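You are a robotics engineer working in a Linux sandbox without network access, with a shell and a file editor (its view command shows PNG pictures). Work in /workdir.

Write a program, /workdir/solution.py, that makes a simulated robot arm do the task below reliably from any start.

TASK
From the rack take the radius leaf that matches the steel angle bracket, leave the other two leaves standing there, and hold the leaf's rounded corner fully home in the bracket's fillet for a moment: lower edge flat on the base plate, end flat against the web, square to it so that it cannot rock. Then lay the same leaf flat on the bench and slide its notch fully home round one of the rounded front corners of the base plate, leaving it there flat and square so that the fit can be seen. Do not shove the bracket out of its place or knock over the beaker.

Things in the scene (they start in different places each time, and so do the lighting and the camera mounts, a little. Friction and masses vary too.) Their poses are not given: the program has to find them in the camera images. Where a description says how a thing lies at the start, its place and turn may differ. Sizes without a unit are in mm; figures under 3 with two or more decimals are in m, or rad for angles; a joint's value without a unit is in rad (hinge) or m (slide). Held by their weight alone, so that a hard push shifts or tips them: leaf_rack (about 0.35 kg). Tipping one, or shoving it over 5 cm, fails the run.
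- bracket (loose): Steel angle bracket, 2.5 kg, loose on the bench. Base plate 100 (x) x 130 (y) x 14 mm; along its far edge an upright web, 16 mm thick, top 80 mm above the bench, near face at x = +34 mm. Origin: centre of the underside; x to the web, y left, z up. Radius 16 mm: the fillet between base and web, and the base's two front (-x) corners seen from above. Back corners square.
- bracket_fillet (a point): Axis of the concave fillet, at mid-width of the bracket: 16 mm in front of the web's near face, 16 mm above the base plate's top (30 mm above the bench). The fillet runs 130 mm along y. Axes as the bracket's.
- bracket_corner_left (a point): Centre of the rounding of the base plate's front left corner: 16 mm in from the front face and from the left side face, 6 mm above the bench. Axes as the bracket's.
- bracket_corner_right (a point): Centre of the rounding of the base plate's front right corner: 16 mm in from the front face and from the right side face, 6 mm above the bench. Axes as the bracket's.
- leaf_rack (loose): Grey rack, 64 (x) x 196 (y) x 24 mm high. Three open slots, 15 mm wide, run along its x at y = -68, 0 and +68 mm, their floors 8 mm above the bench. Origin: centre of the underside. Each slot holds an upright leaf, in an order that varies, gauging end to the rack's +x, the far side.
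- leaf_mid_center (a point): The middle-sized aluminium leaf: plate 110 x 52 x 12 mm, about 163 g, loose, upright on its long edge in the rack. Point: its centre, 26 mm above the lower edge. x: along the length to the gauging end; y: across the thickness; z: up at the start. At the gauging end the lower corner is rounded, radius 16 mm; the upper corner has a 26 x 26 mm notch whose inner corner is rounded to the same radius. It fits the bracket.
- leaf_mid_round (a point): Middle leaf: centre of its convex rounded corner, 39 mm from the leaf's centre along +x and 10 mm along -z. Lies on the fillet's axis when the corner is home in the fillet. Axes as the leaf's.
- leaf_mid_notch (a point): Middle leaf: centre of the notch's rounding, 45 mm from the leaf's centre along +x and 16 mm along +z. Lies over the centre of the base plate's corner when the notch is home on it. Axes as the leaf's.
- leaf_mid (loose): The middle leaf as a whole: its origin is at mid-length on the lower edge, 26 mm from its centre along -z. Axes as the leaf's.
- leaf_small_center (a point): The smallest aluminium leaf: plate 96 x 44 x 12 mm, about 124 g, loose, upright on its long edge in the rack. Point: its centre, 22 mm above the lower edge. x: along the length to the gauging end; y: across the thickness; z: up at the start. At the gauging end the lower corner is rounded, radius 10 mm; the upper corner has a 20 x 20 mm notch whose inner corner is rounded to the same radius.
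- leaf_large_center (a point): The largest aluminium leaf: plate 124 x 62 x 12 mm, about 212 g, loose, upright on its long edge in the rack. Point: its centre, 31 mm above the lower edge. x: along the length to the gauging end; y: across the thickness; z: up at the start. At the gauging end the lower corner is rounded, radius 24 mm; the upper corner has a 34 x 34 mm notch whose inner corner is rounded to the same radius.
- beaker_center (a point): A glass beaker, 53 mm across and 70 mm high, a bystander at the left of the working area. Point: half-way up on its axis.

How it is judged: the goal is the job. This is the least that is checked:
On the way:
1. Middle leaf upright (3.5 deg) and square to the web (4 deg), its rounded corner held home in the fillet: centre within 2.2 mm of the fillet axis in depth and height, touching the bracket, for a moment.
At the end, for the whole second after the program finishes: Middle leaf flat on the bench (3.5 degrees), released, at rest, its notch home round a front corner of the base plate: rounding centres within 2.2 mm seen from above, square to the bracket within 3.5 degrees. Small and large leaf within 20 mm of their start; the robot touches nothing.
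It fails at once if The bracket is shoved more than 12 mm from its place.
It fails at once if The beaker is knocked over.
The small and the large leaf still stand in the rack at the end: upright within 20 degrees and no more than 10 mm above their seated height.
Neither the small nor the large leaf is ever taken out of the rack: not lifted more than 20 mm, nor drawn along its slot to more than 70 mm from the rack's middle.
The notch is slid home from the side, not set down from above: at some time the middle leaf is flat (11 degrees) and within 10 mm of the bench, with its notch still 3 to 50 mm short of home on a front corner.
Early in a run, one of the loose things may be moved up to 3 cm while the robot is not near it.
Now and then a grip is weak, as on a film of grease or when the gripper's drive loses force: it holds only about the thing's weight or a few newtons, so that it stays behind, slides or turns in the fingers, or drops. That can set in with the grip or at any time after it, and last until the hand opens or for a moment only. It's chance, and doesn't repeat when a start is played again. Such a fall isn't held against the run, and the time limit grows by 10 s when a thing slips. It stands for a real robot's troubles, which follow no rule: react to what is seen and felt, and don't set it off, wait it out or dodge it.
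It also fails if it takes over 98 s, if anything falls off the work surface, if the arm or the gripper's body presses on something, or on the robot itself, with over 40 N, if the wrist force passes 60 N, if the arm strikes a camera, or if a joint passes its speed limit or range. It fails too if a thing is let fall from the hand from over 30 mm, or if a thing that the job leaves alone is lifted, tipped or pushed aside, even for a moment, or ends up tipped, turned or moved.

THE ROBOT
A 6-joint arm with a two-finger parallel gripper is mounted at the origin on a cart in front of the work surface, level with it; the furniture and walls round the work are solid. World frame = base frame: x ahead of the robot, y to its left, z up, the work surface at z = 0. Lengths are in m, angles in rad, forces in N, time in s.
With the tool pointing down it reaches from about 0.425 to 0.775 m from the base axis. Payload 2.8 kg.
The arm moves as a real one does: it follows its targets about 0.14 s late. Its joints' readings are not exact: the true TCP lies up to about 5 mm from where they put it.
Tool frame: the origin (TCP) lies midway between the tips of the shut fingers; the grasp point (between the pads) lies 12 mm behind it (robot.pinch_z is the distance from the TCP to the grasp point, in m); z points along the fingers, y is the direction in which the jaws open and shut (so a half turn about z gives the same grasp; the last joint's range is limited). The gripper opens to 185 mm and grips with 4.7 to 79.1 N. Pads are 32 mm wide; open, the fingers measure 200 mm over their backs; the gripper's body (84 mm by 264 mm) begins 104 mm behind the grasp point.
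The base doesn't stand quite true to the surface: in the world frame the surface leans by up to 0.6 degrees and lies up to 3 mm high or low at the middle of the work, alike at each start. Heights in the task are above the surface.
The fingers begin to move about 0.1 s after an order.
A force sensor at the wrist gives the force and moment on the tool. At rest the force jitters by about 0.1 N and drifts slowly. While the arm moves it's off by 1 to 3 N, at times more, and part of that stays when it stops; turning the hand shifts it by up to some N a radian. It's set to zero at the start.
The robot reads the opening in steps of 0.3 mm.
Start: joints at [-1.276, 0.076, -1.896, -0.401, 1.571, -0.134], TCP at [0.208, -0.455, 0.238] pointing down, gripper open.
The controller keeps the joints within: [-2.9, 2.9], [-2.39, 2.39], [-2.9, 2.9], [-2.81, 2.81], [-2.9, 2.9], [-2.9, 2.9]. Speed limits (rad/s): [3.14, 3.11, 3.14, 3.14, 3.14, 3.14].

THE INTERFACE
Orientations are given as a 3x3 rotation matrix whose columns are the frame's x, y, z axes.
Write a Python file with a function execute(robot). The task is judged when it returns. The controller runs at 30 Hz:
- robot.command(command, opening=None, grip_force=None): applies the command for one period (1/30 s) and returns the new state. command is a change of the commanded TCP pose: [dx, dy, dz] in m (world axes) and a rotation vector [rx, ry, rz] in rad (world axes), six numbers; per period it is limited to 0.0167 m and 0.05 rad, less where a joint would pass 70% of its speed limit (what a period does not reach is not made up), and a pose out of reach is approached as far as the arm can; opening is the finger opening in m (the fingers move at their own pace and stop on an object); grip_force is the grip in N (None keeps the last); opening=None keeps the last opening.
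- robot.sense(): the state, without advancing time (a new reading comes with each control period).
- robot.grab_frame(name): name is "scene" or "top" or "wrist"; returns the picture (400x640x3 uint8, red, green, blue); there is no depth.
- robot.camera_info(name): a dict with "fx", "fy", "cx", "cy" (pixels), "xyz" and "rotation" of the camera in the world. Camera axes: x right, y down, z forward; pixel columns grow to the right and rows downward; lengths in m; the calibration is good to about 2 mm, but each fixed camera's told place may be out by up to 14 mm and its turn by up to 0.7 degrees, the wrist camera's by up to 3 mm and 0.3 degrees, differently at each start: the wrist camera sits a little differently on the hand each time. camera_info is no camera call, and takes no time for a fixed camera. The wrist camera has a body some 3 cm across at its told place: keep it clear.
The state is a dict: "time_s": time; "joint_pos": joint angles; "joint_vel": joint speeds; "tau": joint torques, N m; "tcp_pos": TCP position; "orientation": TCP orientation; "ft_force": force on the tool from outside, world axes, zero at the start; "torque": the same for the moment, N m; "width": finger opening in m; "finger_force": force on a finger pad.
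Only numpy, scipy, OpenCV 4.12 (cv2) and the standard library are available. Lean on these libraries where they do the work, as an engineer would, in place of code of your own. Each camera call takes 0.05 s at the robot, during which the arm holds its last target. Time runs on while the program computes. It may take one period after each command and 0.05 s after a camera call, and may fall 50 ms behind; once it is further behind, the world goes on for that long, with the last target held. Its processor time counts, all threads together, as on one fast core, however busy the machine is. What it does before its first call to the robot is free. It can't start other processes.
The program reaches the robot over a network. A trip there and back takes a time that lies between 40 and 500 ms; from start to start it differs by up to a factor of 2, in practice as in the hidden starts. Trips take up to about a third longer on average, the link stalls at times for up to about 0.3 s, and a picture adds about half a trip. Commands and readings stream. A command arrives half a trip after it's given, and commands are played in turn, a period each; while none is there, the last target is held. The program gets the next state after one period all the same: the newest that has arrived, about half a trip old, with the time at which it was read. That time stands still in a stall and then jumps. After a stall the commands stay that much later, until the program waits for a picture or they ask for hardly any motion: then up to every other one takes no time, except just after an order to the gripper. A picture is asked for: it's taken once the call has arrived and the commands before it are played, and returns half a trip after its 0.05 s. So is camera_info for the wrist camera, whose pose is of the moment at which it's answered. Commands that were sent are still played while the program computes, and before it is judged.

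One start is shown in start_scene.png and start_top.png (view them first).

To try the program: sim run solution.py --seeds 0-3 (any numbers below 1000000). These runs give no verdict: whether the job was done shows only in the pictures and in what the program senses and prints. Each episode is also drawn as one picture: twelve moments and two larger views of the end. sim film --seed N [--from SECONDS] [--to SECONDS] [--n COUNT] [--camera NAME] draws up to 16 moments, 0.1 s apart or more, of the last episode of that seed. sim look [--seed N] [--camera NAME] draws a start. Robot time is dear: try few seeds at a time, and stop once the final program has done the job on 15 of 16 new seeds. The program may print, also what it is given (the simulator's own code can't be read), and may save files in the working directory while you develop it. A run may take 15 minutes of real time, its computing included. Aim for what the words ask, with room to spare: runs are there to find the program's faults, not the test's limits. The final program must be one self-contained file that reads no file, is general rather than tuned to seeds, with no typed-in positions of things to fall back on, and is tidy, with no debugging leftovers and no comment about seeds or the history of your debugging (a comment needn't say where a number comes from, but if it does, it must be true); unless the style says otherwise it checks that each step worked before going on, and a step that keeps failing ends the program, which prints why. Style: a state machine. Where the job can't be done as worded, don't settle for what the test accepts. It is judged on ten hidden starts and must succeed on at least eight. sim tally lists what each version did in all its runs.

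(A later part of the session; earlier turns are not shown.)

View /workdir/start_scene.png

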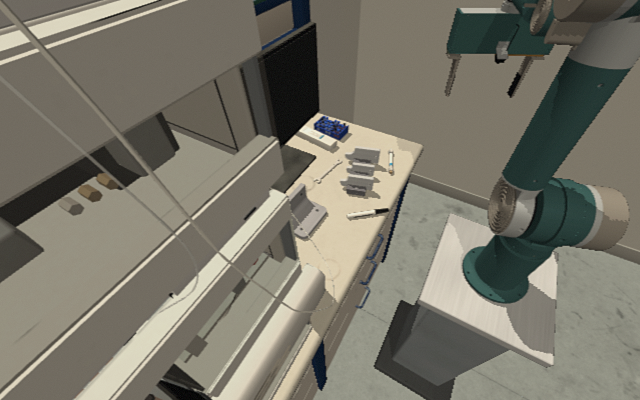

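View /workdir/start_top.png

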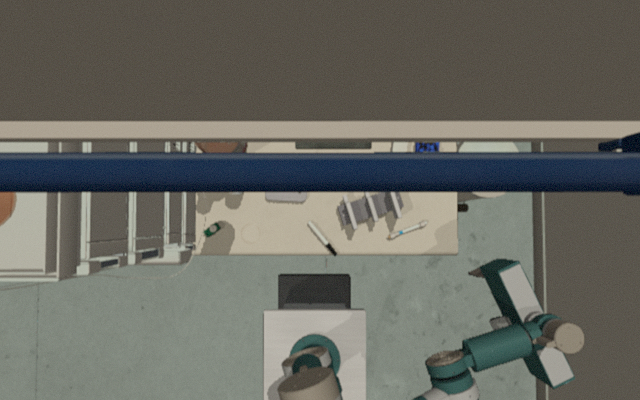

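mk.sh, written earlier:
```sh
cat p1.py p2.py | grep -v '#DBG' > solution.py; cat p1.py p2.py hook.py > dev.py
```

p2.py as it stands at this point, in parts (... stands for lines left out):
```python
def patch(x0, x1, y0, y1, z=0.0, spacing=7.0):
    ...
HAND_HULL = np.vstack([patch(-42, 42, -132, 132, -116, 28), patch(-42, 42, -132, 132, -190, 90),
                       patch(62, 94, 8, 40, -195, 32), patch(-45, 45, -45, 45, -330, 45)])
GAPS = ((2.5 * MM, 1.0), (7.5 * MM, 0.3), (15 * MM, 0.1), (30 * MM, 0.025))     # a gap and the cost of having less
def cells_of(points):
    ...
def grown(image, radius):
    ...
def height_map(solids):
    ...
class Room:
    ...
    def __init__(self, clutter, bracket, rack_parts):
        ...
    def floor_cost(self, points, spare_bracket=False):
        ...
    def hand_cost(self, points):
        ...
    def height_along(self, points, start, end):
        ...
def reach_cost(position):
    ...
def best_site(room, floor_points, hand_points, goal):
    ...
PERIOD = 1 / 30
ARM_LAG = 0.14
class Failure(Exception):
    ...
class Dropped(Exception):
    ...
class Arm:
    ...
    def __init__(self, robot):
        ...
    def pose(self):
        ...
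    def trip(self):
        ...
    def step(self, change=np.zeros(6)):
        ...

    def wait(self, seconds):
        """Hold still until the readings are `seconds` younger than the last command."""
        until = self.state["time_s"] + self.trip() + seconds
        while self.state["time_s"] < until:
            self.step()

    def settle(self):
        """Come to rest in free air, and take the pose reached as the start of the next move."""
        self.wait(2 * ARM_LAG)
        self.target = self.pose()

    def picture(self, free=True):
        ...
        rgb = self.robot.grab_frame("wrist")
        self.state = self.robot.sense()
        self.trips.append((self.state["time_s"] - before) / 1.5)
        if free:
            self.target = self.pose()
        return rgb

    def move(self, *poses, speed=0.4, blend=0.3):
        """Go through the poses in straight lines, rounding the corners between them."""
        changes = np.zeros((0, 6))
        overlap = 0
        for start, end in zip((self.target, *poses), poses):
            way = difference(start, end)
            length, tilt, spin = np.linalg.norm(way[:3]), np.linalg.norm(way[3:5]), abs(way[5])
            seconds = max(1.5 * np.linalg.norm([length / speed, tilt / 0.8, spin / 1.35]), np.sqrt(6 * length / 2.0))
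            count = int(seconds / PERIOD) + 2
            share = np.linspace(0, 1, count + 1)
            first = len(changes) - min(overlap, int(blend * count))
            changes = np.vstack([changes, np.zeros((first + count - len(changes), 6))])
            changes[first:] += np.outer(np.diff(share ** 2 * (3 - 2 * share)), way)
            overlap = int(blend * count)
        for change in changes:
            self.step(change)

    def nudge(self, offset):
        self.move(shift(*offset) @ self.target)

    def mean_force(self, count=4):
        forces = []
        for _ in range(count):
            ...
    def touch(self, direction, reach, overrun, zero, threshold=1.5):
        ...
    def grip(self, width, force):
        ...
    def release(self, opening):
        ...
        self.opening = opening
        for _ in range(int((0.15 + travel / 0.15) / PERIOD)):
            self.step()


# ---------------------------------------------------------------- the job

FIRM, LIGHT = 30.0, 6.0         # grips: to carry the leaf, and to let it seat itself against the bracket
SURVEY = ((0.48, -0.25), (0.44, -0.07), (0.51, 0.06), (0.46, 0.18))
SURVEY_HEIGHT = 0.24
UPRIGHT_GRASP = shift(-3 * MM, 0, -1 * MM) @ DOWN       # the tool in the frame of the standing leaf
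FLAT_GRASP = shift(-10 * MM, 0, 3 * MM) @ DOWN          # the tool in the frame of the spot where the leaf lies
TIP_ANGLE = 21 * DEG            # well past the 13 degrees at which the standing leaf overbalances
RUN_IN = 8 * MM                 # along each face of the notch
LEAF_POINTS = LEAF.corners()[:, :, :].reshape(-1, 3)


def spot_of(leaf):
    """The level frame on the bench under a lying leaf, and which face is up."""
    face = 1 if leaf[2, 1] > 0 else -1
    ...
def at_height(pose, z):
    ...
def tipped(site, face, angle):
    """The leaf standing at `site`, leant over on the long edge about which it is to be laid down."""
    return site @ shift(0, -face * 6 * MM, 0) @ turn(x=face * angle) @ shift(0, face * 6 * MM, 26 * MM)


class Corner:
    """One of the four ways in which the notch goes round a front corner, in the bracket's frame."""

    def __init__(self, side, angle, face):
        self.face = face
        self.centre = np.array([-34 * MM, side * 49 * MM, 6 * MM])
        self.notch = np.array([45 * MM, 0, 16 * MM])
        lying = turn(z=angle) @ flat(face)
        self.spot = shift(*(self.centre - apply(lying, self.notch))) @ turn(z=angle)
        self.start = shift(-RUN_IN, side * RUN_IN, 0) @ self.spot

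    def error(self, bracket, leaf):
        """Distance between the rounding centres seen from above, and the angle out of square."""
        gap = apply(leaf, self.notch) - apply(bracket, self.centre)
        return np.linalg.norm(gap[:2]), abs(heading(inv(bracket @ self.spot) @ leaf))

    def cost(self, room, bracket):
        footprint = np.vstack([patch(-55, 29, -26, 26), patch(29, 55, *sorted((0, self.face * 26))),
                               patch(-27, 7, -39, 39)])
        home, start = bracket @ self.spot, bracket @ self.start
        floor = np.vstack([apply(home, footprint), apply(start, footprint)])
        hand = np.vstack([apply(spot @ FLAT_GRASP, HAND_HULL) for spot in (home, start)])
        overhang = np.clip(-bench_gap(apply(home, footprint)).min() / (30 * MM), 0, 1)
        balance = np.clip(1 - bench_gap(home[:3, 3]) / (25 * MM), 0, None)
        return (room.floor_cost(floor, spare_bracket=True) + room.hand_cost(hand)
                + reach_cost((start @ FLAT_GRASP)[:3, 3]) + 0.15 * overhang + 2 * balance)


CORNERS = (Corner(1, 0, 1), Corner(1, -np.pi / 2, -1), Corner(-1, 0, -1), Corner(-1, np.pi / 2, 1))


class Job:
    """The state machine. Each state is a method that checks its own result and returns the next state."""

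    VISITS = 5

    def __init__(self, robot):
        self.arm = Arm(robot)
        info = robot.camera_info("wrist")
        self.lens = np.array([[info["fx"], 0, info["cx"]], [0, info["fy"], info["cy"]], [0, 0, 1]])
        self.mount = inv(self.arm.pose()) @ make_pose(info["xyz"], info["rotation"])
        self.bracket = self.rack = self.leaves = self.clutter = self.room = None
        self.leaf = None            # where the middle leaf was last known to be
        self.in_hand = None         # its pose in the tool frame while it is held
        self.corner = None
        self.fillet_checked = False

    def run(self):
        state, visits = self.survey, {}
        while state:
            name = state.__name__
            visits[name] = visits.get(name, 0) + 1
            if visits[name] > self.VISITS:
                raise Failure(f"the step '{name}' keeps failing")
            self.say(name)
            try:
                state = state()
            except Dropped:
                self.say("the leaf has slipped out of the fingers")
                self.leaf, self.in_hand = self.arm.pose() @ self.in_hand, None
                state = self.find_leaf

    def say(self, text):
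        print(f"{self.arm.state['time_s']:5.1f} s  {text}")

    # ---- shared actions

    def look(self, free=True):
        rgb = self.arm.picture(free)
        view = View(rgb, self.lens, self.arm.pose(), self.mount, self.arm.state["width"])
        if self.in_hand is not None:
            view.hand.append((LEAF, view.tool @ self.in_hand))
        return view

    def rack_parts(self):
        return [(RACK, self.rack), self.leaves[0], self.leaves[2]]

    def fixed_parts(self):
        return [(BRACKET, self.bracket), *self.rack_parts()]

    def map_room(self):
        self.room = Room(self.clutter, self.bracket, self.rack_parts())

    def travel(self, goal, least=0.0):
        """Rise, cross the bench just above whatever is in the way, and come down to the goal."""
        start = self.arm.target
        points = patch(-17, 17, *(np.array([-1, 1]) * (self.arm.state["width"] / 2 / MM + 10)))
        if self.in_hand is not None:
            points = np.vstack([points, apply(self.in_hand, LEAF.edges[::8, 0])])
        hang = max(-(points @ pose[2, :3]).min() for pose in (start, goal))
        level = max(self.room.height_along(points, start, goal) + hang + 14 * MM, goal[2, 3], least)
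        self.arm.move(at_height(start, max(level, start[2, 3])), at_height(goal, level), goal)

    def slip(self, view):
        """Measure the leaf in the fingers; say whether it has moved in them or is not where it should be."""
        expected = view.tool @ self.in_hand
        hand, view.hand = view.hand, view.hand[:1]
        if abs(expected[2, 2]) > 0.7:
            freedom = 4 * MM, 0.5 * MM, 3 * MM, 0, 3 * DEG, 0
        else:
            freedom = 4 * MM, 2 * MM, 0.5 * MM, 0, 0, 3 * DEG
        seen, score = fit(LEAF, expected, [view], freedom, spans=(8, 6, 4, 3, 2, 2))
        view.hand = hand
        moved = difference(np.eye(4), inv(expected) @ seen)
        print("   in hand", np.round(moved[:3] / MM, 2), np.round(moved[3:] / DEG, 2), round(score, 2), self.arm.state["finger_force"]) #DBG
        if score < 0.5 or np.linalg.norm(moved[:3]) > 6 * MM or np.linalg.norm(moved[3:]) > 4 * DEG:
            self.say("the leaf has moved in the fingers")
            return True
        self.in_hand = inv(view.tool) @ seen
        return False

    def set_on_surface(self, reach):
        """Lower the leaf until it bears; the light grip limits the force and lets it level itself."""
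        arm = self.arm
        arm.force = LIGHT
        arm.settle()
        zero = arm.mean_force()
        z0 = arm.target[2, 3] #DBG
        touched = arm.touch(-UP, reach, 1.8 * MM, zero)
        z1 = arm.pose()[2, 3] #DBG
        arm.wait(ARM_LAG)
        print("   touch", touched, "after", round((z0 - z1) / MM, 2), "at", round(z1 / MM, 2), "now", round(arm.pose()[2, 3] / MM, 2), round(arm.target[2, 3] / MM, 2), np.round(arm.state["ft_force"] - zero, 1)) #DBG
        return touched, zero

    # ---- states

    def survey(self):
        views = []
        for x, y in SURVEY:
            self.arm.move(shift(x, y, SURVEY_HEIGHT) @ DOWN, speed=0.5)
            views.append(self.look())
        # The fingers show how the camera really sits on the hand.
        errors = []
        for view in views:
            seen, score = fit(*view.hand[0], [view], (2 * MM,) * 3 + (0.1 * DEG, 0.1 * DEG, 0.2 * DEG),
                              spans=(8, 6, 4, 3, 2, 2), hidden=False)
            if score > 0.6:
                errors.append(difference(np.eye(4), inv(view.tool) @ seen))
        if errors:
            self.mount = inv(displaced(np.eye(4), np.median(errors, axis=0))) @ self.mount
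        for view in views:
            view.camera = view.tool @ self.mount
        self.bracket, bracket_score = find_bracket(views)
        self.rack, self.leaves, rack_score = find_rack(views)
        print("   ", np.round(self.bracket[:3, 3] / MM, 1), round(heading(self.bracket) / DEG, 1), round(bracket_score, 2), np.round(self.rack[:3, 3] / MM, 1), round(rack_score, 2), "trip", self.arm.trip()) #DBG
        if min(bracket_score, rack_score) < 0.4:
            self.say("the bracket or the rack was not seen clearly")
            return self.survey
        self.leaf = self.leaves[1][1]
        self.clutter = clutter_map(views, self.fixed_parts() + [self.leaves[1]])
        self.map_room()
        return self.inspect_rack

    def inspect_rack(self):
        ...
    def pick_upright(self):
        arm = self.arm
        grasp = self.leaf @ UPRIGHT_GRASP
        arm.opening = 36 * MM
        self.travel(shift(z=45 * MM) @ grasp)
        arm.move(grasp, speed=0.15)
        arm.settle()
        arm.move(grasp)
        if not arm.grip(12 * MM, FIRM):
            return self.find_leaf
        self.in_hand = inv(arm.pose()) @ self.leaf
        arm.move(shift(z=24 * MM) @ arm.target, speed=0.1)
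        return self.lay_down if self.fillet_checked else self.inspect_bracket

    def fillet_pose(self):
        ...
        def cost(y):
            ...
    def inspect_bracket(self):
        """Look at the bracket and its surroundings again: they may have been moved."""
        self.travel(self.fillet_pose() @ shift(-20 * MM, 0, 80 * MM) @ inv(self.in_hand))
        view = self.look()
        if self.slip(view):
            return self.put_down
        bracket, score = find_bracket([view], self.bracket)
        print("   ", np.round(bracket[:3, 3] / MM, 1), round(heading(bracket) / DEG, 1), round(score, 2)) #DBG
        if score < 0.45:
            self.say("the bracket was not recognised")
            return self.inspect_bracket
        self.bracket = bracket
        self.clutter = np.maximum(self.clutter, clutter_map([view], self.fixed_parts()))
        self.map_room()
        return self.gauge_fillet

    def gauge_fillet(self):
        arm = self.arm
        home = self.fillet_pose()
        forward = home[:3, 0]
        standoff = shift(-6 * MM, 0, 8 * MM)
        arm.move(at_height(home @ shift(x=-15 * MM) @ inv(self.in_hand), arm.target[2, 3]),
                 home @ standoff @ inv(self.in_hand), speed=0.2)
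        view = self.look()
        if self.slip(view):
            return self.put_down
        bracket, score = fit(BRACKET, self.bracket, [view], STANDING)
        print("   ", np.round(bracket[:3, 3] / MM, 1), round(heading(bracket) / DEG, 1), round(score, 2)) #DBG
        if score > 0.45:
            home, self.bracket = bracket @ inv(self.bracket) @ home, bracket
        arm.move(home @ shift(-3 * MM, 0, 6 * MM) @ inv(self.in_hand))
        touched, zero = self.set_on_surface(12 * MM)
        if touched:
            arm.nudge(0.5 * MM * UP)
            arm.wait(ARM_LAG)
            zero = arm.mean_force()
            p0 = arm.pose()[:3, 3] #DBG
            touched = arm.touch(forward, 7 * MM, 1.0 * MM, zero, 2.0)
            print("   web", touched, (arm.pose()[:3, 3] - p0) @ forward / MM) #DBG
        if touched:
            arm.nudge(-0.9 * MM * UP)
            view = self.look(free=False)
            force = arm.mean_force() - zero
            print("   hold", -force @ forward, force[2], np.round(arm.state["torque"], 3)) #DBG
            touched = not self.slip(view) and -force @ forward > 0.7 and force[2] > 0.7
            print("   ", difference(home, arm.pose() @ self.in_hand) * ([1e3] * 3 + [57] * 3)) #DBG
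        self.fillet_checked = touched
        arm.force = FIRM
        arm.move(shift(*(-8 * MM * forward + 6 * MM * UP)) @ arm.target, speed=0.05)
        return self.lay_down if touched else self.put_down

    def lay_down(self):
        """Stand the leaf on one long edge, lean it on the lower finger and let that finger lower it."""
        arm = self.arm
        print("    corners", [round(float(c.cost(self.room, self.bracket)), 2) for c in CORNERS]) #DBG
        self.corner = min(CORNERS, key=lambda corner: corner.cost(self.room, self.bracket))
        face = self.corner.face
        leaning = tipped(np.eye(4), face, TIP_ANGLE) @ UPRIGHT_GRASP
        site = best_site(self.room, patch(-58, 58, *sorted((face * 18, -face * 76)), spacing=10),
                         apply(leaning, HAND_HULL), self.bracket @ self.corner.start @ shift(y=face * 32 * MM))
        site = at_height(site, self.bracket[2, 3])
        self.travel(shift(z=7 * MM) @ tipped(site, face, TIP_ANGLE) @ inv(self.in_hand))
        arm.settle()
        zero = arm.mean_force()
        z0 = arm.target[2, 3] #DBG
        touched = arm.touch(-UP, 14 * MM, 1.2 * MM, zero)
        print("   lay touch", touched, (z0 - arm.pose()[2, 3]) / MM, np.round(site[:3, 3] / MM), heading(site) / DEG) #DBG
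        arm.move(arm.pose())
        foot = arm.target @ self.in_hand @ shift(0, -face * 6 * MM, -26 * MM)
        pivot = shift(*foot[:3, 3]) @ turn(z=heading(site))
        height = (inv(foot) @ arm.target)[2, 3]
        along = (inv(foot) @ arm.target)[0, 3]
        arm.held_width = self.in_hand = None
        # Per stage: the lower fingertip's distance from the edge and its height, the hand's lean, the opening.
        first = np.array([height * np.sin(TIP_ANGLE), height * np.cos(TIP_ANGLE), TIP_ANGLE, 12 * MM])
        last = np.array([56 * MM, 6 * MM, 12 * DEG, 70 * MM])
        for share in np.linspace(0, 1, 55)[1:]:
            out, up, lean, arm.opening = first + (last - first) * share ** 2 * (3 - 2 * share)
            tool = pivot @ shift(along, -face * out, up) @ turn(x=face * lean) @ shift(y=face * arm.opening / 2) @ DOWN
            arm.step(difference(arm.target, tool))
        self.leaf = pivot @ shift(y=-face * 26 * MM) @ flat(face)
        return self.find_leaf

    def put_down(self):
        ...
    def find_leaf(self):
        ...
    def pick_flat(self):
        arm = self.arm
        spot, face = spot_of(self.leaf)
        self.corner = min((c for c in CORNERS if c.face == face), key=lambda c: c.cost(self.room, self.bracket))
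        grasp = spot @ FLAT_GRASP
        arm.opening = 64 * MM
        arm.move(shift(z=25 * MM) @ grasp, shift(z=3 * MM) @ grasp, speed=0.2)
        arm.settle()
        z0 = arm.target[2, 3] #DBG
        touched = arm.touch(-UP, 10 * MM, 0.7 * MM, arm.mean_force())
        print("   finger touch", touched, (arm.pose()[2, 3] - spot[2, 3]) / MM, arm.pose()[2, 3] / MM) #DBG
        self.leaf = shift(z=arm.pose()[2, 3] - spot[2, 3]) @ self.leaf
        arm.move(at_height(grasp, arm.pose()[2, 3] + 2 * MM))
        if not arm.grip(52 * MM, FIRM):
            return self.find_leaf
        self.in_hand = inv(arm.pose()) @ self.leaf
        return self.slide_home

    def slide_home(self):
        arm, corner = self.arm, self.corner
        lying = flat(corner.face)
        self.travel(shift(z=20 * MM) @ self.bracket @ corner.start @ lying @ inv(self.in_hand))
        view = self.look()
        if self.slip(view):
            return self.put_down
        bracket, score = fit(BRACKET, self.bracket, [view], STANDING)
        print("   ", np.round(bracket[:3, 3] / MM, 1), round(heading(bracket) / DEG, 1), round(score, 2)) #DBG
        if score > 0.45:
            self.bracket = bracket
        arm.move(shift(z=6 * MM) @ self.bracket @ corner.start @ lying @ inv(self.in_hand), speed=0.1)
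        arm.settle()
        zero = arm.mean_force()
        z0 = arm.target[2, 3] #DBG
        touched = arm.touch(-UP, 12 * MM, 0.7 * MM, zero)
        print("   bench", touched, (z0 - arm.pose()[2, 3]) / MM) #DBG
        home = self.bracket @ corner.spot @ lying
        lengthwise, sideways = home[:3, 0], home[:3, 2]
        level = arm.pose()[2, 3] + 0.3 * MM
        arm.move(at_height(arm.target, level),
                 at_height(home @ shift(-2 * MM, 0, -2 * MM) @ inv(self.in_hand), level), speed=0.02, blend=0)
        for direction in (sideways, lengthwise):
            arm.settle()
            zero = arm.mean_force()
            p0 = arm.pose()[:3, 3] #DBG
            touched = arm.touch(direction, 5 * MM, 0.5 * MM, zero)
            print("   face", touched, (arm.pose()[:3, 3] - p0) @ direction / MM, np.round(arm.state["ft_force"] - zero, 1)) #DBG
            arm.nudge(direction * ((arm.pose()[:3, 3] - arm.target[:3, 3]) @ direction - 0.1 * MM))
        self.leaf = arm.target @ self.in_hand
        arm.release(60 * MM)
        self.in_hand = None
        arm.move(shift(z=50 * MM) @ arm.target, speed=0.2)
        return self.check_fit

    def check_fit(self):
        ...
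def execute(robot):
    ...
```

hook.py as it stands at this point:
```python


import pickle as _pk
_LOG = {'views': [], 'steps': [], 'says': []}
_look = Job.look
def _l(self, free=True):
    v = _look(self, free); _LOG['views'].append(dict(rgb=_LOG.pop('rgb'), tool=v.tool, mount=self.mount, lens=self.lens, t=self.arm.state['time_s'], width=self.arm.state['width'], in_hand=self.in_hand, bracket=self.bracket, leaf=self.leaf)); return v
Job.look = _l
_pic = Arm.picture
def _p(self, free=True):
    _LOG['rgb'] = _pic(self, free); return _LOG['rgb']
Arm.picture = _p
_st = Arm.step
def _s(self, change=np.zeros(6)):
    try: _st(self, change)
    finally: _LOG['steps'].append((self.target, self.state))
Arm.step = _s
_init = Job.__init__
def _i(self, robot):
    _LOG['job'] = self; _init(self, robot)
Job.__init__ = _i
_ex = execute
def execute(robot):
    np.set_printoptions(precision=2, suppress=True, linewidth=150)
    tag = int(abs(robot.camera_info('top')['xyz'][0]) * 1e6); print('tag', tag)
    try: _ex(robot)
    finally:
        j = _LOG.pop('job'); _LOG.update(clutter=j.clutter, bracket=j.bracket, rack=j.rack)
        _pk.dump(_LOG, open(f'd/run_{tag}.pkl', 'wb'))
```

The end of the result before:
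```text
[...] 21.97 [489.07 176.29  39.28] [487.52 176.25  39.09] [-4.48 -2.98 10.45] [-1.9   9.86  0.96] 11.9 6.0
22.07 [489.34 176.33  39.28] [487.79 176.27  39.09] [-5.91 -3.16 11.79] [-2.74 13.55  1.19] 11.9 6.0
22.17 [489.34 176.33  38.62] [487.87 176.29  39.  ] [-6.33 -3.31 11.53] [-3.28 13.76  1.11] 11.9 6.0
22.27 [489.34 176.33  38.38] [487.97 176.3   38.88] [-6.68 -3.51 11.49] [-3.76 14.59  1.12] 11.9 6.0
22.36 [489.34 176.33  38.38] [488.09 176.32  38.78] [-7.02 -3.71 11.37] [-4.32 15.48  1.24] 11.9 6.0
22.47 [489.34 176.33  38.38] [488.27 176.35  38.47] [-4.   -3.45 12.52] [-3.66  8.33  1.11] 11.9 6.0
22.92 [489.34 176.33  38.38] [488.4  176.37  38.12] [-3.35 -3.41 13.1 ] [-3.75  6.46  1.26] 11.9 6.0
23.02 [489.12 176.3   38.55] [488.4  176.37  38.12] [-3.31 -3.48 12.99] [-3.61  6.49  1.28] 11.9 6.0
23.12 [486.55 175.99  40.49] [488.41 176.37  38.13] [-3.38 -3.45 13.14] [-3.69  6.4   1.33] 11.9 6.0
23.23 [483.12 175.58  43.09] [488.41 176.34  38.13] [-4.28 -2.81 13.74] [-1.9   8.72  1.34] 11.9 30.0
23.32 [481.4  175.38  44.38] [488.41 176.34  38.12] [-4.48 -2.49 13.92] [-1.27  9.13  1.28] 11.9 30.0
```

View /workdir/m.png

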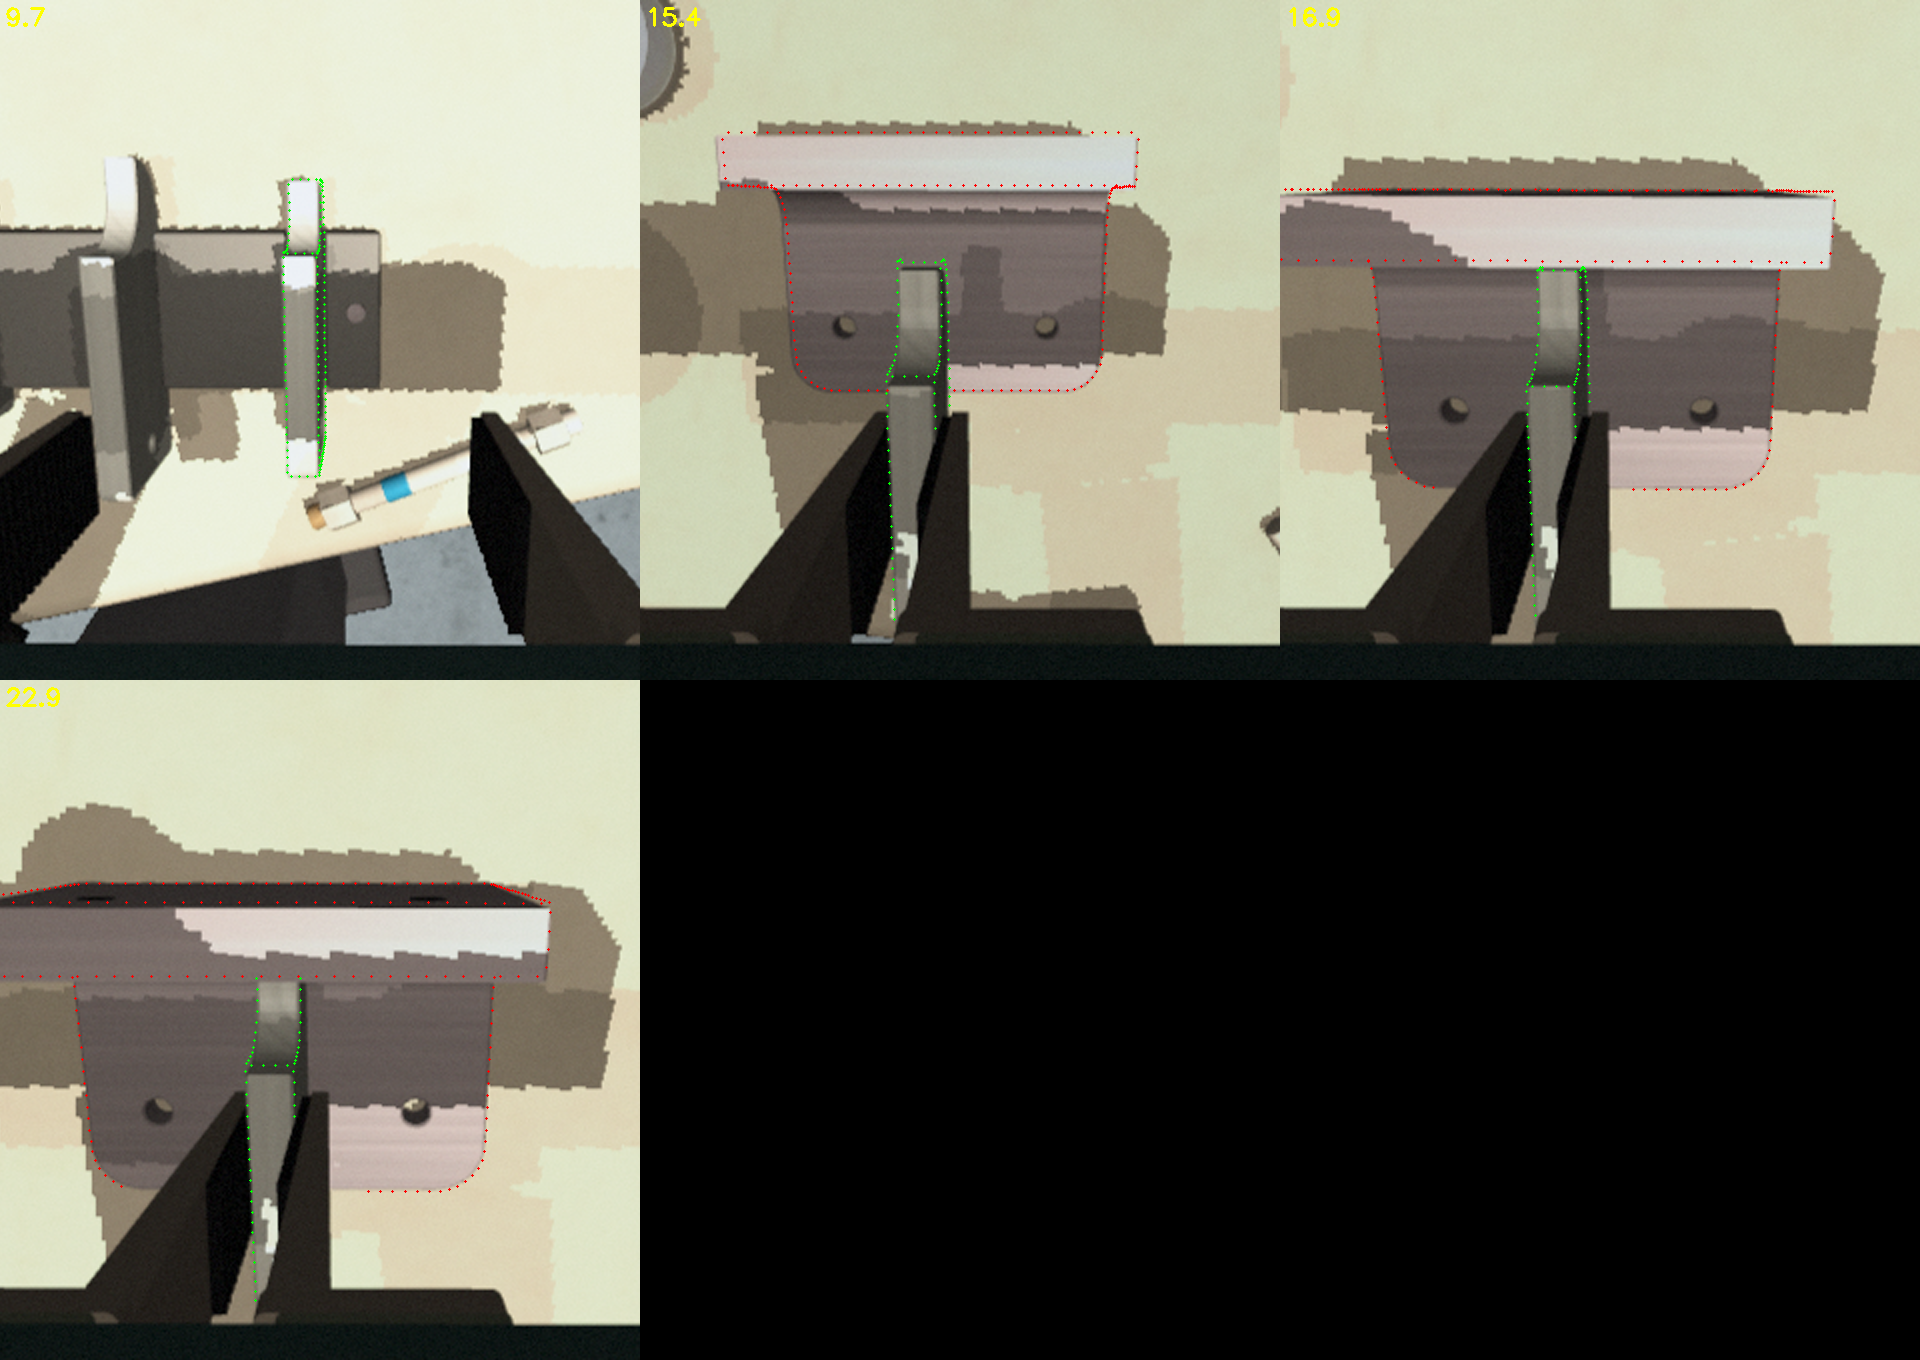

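```bash
cd /workdir; cat > ex4.py <<'E'
import numpy as np, pickle
from scipy.spatial.transform import Rotation as Ro
def execute(robot):
    s=robot.sense(); P=[np.array(s['tcp_pos']),np.array(s['orientation'])];log=[]
    def cmd(d):
        P[0]=P[0]+d[:3]; s=robot.command(d); log.append((P[0].copy(),s)); return s
    R=np.diag([1,-1,-1.]);d=np.array([.48,0,.13])-P[0]; r=Ro.from_matrix(R@P[1].T).as_rotvec()
    u=np.linspace(0,1,71)
    for k in np.diff(3*u*u-2*u**3): cmd(np.r_[d*k,r*k])
    def hold(n):
        for i in range(n): cmd(np.zeros(6))
    hold(30)
    for ax,sg in ((2,-1),(0,1),(2,-1),(0,-1),(2,1),(1,1),(1,-1)):
        e=np.zeros(6);e[ax]=sg*.00015
        for i in range(45): cmd(e)
        hold(30)
    pickle.dump(log,open(f"d/ex4_{int(robot.camera_info('top')['xyz'][0]*1e6)}.pkl",'wb'))
E
sim run ex4.py --seeds 4-5 >/dev/null; python3 -c "import matplotlib" ; cat > t5.py <<'E'
import pickle,numpy as np,glob,cv2
ims=[]
for f in sorted(glob.glob('d/ex4_*')):
    L=pickle.load(open(f,'rb'))[95:]
    t=np.array([s['time_s'] for _,s in L]);C=np.array([p for p,_ in L]);M=np.array([s['tcp_pos'] for _,s in L]);Q=np.array([s['joint_pos'] for _,s in L])
    im=np.full((800,1700,3),255,np.uint8)
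    cols=[(0,0,255),(0,160,0),(255,0,0),(0,160,200),(200,0,200),(0,0,0)]
    for g in range(0,800,20): cv2.line(im,(0,g),(1700,g),(230,230,230))
    for k in range(3):
        for A,w in((C,1),(M,2)): cv2.polylines(im,[np.c_[np.arange(len(t))*3.2,160-(A[:,k]-C[0,k])*2e4].astype(np.int32)],False,cols[k],w)
    for k in range(6): cv2.polylines(im,[np.c_[np.arange(len(t))*3.2,650-(Q[:,k]-Q[0,k])*4e3].astype(np.int32)],False,cols[k],2)
    ims.append(im)
cv2.imwrite('m.png',np.vstack(ims))
E
python3 t5.py
```

View /workdir/m.png

```text
Traceback (most recent call last):
  File "<string>", line 1, in <module>
    import matplotlib
ModuleNotFoundError: No module named 'matplotlib'
```

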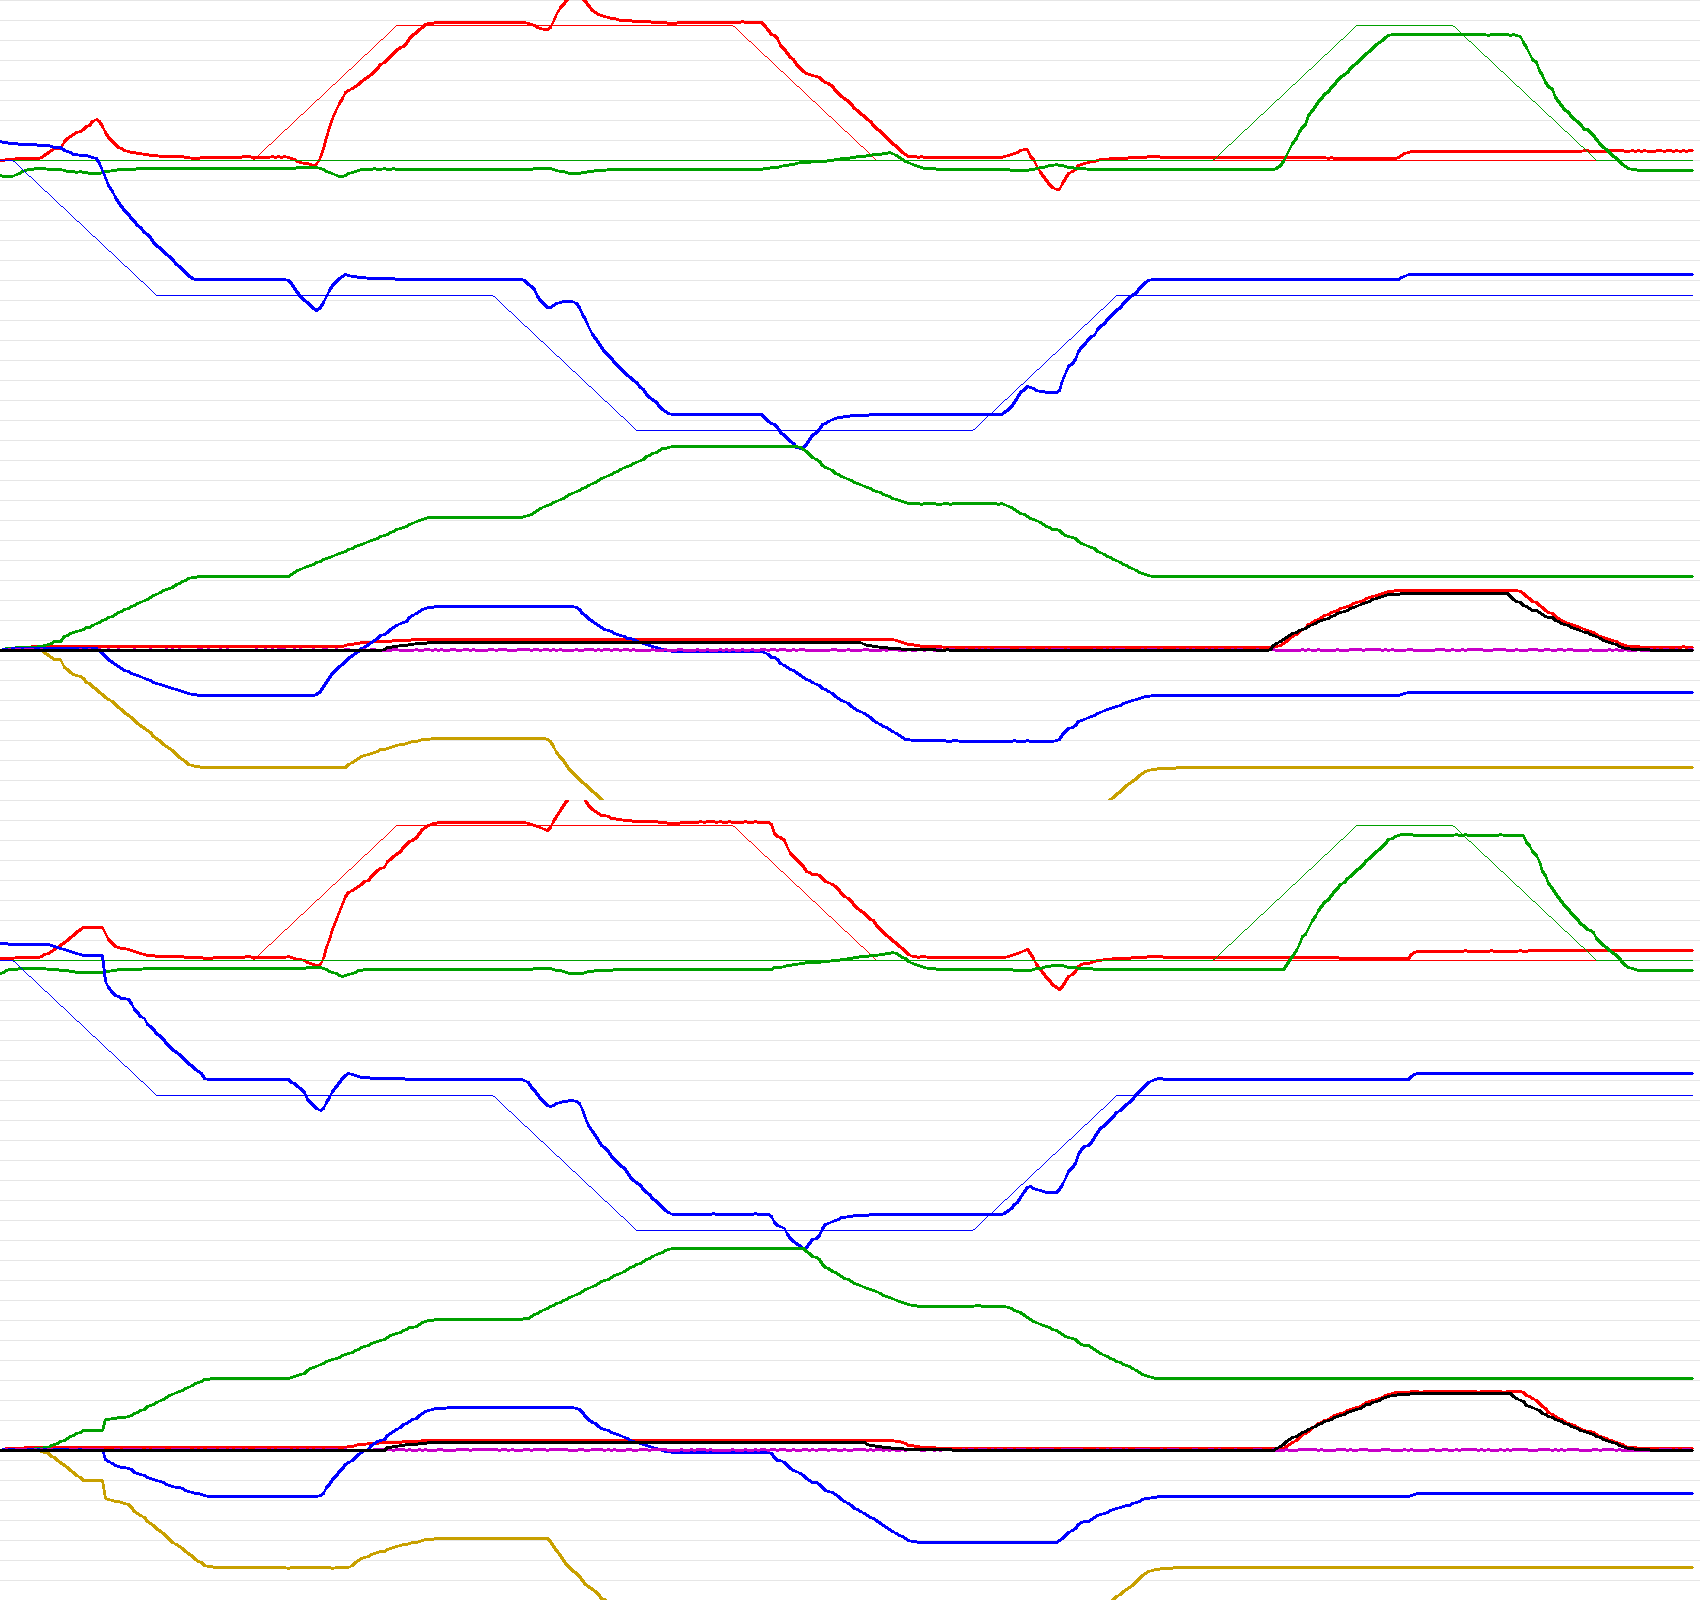

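```bash
cd /workdir; python3 - <<'E'
s=open('p2.py').read()
def cut(a,b,new):
    global s
    i=s.index(a);j=s.index(b,i);s=s[:i]+new+s[j:]
cut("    def settle(self)","    def move(self",'''    def picture(self):
        for _ in range(9):
            self.step()
        before = self.state["time_s"]
        rgb = self.robot.grab_frame("wrist")
        self.state = self.robot.sense()
        self.trips.append((self.state["time_s"] - before) / 1.5)
        return rgb

    def synchronise(self):
        """At rest after a long move in free air, take the pose reached for the commanded one."""
        self.target = self.pose()

''')
cut("    def nudge(","    def grip(",'''    def force_at_rest(self):
        self.wait(1.5 * ARM_LAG)
        forces = []
        for _ in range(4):
            self.step()
            forces.append(self.state["ft_force"])
        return np.mean(forces, axis=0)

    def creep(self, direction, reach, overrun, felt):
        """Go slowly along `direction` until felt(force); return the pose at which that began, or None.

        The speed is such that the target goes about `overrun` further before the news can stop it.
        """
        stride = np.r_[direction, 0, 0, 0] * PERIOD * overrun / (self.trip() + ARM_LAG)
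        end = self.target[:3, 3] @ direction + reach
        patience = int((self.trip() + 3 * ARM_LAG) / PERIOD)
        contact = None
        while patience:
            arrived = self.target[:3, 3] @ direction >= end
            self.step(np.zeros(6) if arrived or self.stale > 2 or contact is not None else stride)
            patience -= arrived
            if not felt(self.state["ft_force"]):
                contact = None
            elif contact is None:
                contact = self.pose()
            elif not self.stale:
                return contact
        return None

    def ease_to(self, contact, direction, depth):
        """Put the target `depth` past a contact pose along the direction, leaving the other axes as they are."""
        excess = (self.target[:3, 3] - contact[:3, 3]) @ direction - depth
        self.step(np.r_[-excess * direction, 0, 0, 0])

''')
cut("    def look(self","    def rack_parts",'''    def look(self):
        rgb = self.arm.picture()
        view = View(rgb, self.lens, self.arm.pose(), self.mount, self.arm.state["width"])
        if self.in_hand is not None:
            view.hand.append((LEAF, view.tool @ self.in_hand))
        return view

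''')
cut("    def slip(","    # ---- states",'''    def slipped(self, view):
        """Measure the leaf in the fingers; say whether it has moved in them by more than can be allowed for."""
        expected = view.tool @ self.in_hand
        others = [(BRACKET, self.bracket)]
        hand, view.hand = view.hand, view.hand[:1]
        upright = expected[2, 2] > 0.7
        loose = (5 * MM, 0.5 * MM, 4 * MM, 0, 5 * DEG, 0) if upright else (5 * MM, 3 * MM, 0.5 * MM, 0, 0.5 * DEG, 5 * DEG)
        tight = (4 * MM, 0.3 * MM, 0, 0, 0, 0) if upright else (4 * MM, 0, 0.5 * MM, 0, 0.3 * DEG, 0)
        free, free_score = fit(LEAF, expected, [view], loose, others, (10, 7, 5, 3, 2, 2))
        seen, score = fit(LEAF, expected, [view], tight, others, (8, 6, 4, 3, 2, 2))
        view.hand = hand
        moved = difference(np.eye(4), inv(expected) @ free)
        print("   in hand", moved[:3] / MM, moved[3:] / DEG, round(free_score, 2), "tight", difference(np.eye(4), inv(expected) @ seen) * ([1e3] * 3 + [57.3] * 3), round(score, 2), round(self.arm.state["finger_force"], 1)) #DBG
        if score < 0.5 or np.linalg.norm(moved[:3]) > 8 * MM or np.linalg.norm(moved[3:]) > 6 * DEG:
            self.say("the leaf has moved in the fingers")
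            return True
        self.in_hand = inv(view.tool) @ seen
        return False

    def touch_down(self, reach, overrun, threshold=1.5):
        """Lower the hand until it bears. Returns the pose of the touch (or None) and the force in free air."""
        zero = self.arm.force_at_rest()
        z0 = self.arm.target[2, 3] #DBG
        contact = self.arm.creep(-UP, reach, overrun, lambda force: force[2] - zero[2] > threshold)
        print("   touch down", None if contact is None else np.array([z0 - contact[2, 3], contact[2, 3]]) / MM, self.arm.state["ft_force"] - zero) #DBG
        return contact, zero

    def push(self, direction, normals, reach, overrun, zero):
        """Slide the leaf until a face with one of the normals stops it, telling that from the drag beneath it."""
        def stopped(force):
            load = force - zero
            return max(-load @ normal for normal in normals) > 1.5 + 0.6 * max(load[2], 0)
        p0 = self.arm.target[:3, 3] #DBG
        c = self.arm.creep(direction, reach, overrun, stopped) #DBG
        print("   push", None if c is None else (c[:3, 3] - p0) @ direction / MM, np.array([-(self.arm.state["ft_force"] - zero) @ n for n in [*normals, -UP]])) #DBG
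        return c #DBG
        return self.arm.creep(direction, reach, overrun, stopped)

''')
s=s.replace("self.slip(view)","self.slipped(view)")
s=s.replace("""            views.append(self.look())
""","""            views.append(self.look())
            self.arm.synchronise()
""")
s=s.replace("""        arm.move(grasp, speed=0.15)
        arm.settle()
        arm.move(grasp)
""","""        arm.move(grasp, speed=0.15)
""")
cut("        standoff = shift(","    def lay_down",'''        arm.move(at_height(home @ shift(x=-20 * MM) @ inv(self.in_hand), arm.target[2, 3]),
                 home @ shift(-14 * MM, 0, 14 * MM) @ inv(self.in_hand), speed=0.2)
        view = self.look()
        if self.slipped(view):
            return self.put_down
        bracket, score = fit(BRACKET, self.bracket, [view], STANDING)
        print("   ", np.round(bracket[:3, 3] / MM, 1), round(heading(bracket) / DEG, 1), round(score, 2)) #DBG
        if score > 0.45:
            home, self.bracket = bracket @ inv(self.bracket) @ home, bracket
        # In the light grip the leaf can slide and turn, so it beds itself down and cannot press hard.
        arm.force = LIGHT
        above = home @ shift(-5 * MM, 0, 6 * MM) @ inv(self.in_hand)
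        arm.move(shift(z=4 * MM) @ above, above, speed=0.05, blend=0)
        contact, zero = self.touch_down(13 * MM, 1.8 * MM, threshold=6.0)
        if contact is not None:
            arm.ease_to(contact, -UP, 0)
            contact = self.push(forward, [forward], 10 * MM, 1.3 * MM, zero)
        if contact is not None:
            arm.ease_to(contact, forward, 1.2 * MM)
            arm.move(shift(*(0.4 * MM * forward - 0.8 * MM * UP)) @ arm.target, speed=0.005)
            view = self.look()
            load = arm.force_at_rest() - zero
            print("   hold", -load @ forward, load[2]) #DBG
            self.fillet_checked = not self.slipped(view) and -load @ forward > 0.7 and load[2] > 0.7
            print("   ", difference(home, arm.pose() @ self.in_hand) * ([1e3] * 3 + [57] * 3), fit(BRACKET, self.bracket, [view], STANDING)[0][:3, 3] / MM) #DBG
        arm.move(shift(*(-8 * MM * forward + 6 * MM * UP)) @ arm.target, speed=0.05)
        arm.force = FIRM
        return self.lay_down if self.fillet_checked else self.put_down

''')
cut("        arm.settle()\n        zero = arm.mean_force()\n        z0 = arm.target[2, 3] #DBG\n        touched = arm.touch(-UP, 14","        foot = ",'''        contact, _ = self.touch_down(15 * MM, 0.9 * MM)
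        print("   site", np.round(site[:3, 3] / MM), heading(site) / DEG) #DBG
        if contact is not None:
            arm.ease_to(contact, -UP, 0)
''')
cut("        arm.settle()\n        z0 = arm.target[2, 3] #DBG\n        touched = arm.touch(-UP, 10","        if not arm.grip(52",'''        contact, _ = self.touch_down(12 * MM, 0.6 * MM)
        print("   finger touch - vision", (contact[2, 3] - spot[2, 3]) / MM) #DBG
        self.leaf = shift(z=contact[2, 3] - spot[2, 3]) @ self.leaf
        arm.move(at_height(grasp, contact[2, 3] + 3.5 * MM))
''')
cut("        arm.move(shift(z=6 * MM) @ self.bracket @ corner.start","        self.leaf = arm.target @ self.in_hand",'''        start = self.bracket @ corner.start @ lying @ inv(self.in_hand)
        arm.force = LIGHT
        arm.move(shift(z=12 * MM) @ start, shift(z=5 * MM) @ start, speed=0.05, blend=0)
        contact, zero = self.touch_down(12 * MM, 1.0 * MM, threshold=3.0)
        arm.ease_to(contact, -UP, -0.2 * MM)
        home = self.bracket @ corner.spot @ lying
        normals = [home[:3, 0], home[:3, 2]]
        diagonal = sum(normals) / np.sqrt(2)
        arm.move(shift(*(diagonal * (RUN_IN - 2 * MM) * np.sqrt(2))) @ arm.target, speed=0.02)
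        contact = self.push(diagonal, normals, 6 * MM, 0.8 * MM, zero)
        load = arm.force_at_rest() - zero
        print("   load", [-load @ n for n in normals], load[2]) #DBG
        other = max(normals, key=lambda normal: load @ normal)
        self.push(other, [other], 3 * MM, 0.5 * MM, zero)
''')
s=s.replace("arm.release(60 * MM)","arm.release(62 * MM)").replace("RUN_IN = 8","RUN_IN = 9")
s=s.replace("FIRM, LIGHT = 30.0, 6.0","FIRM, LIGHT = 30.0, 5.0")
open('p2.py','w').write(s)
h=open('hook.py').read().replace(", free=True","").replace(", free)",")")
open('hook.py','w').write(h)
E
sh mk.sh; sim run dev.py --seeds 5-6
```

```text
seed 5: ran (48.76 s, 1.12 s of it while the program computed)
  peaks (forces smoothed over 0.04 s; joint_speed as a share of its limit): {'wrist_N': 12.52, 'joint_speed': 0.63}
  printed:
    tag 380976
      0.0 s  survey
        [512.2 179.2  -3.5] 6.8 0.8 [ 463.6 -190.2   -5.2] 0.71 trip 0.25
      6.6 s  inspect_rack
        [ 463.8 -192.1   -1.6] 0.71 [ 445.8 -256.9   32.6]
      9.6 s  pick_upright
     12.0 s  inspect_bracket
       in hand [-2.52  0.07 -2.59] [-0.    1.75  0.  ] 0.72 tight [-3.66  0.04  0.    0.    0.    0.  ] 0.73 29.9
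        [510.8 180.   -0.3] 6.7 0.77
     14.7 s  gauge_fillet
       in hand [-0.23  0.05 -2.67] [ 0.   -0.89  0.  ] 0.76 tight [-0.07 -0.01  0.    0.   -0.   -0.  ] 0.72 29.9
        [510.1 180.    0.8] 6.8 0.77
       touch down [-0.18 47.22] [-2.5  -0.5   8.07]
       push 5.373791346943412 [1.93 0.44]
       hold 8.42601291894827 8.968054154599969
       in hand [-0.51 -0.17 -3.58] [-0.   -0.11  0.  ] 0.71 tight [ 0.31 -0.18  0.   -0.   -0.   -0.  ] 0.51 5.0
        [1.47 0.59 5.61 0.04 0.05 0.05] [509.78 179.97   0.33]
     21.3 s  lay_down
        corners [3.13, 1.47, 0.58, 0.62]
       touch down [ 2.06 32.27] [-0.73  0.11  2.04]
       site [518.  -8.   1.] 89.99999999999999
     27.9 s  find_leaf
       leaf [  7.   -2.9 -10.    0.    0.    0.3] 0.65
     29.2 s  pick_flat
       touch down [ 1.99 -0.34] [-3.02  0.17  3.75]
       finger touch - vision 4.008599218913244
     33.1 s  slide_home
       in hand [2.11 0.37 0.36] [-0.01  0.23 -1.35] 0.62 tight [2.11 0.   0.28 0.   0.11 0.  ] 0.57 30.0
        [511.6 180.    0.2] 6.8 0.92
       touch down [5.91 2.08] [-0.64 -0.73  5.22]
       push None [ 5.48  6.82 11.03]
       load [np.float64(5.47056372361625), np.float64(6.715290804073343)] 11.03865619782056
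       push -2.9354569906592474 [7.42 9.75]
     46.7 s  check_fit
        [511.1 180.   -0.6] 6.6 0.8744240609299438 0.598984707786664 4.478732017693112
     47.4 s  the notch is 1.1 mm from home and 0.1 degrees out of square
seed 6: ran (52.07 s, 1.09 s of it while the program computed)
  peaks (forces smoothed over 0.04 s; joint_speed as a share of its limit): {'wrist_N': 14.78, 'joint_speed': 0.31}
  printed:
    tag 385167
      0.0 s  survey
        [525.3 -64.   -3. ] -5.0 0.77 [ 478.7 -264.8   -4.8] 0.82 trip 0.24446666666666653
      6.7 s  inspect_rack
        [ 478.1 -265.3   -3.3] 0.81 [ 475.6 -333.    31. ]
     10.0 s  pick_upright
     12.4 s  inspect_bracket
       in hand [-0.68  0.17 -1.84] [ 0.   -1.34  0.  ] 0.86 tight [-0.82  0.03  0.    0.   -0.   -0.  ] 0.81 29.9
        [524.5 -63.7  -1.1] -5.0 0.82
     14.6 s  gauge_fillet
       in hand [ 0.14  0.04 -1.45] [-0.   -1.12 -0.  ] 0.83 tight [-0.05 -0.05  0.   -0.   -0.    0.  ] 0.81 29.9
        [524.5 -63.5  -0.4] -5.0 0.76
       touch down [ 7.09 38.48] [-2.37  0.84  8.7 ]
       push 4.650001148430608 [1.72 0.23]
       hold 8.170420499625303 9.317374232670403
       in hand [-0.54  0.09 -0.4 ] [ 0.   -0.88  0.  ] 0.82 tight [-0.89  0.06  0.    0.    0.    0.  ] 0.82 5.0
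        [-0.88  0.67 -2.23  0.08  0.15  0.04] [524.01 -63.28  -0.62]
     23.1 s  lay_down
        corners [1.82, 1.23, 0.34, 2.3]
       touch down [ 7.66 25.35] [-0.85 -0.07  2.69]
       site [568.  55.  -0.] 15.000000000000002
     31.3 s  find_leaf
       leaf [ 1.  -5.  -3.4  0.  -0.   0.4] 0.63
     32.7 s  pick_flat
       touch down [1.09 0.4 ] [-3.15  0.01  3.1 ]
       finger touch - vision 4.905853794838103
     36.1 s  slide_home
       in hand [1.13 0.43 0.19] [-0.01  0.08  2.27] 0.76 tight [ 1.73  0.    0.07  0.    0.09 -0.  ] 0.79 30.0
        [524.3 -63.9  -2.5] -4.8 0.87
       touch down [ 5.73 -0.1 ] [-0.76  0.76  4.22]
       push None [3.43 4.39 9.48]
       load [np.float64(3.4388886364493745), np.float64(4.37866388199387)] 9.441234199755016
       push -2.022910786426779 [7.03 8.94]
     50.0 s  check_fit
        [524.3 -63.5  -2.1] -5.3 0.8430994140192952 0.6554066341682852 1.1443826839213525
     50.7 s  the notch is 0.5 mm from home and 0.3 degrees out of square
seed 5 drawn, picture: /workdir/pics/film_19_5.png
seed 6 drawn, picture: /workdir/pics/film_19_6.png
2 run
```

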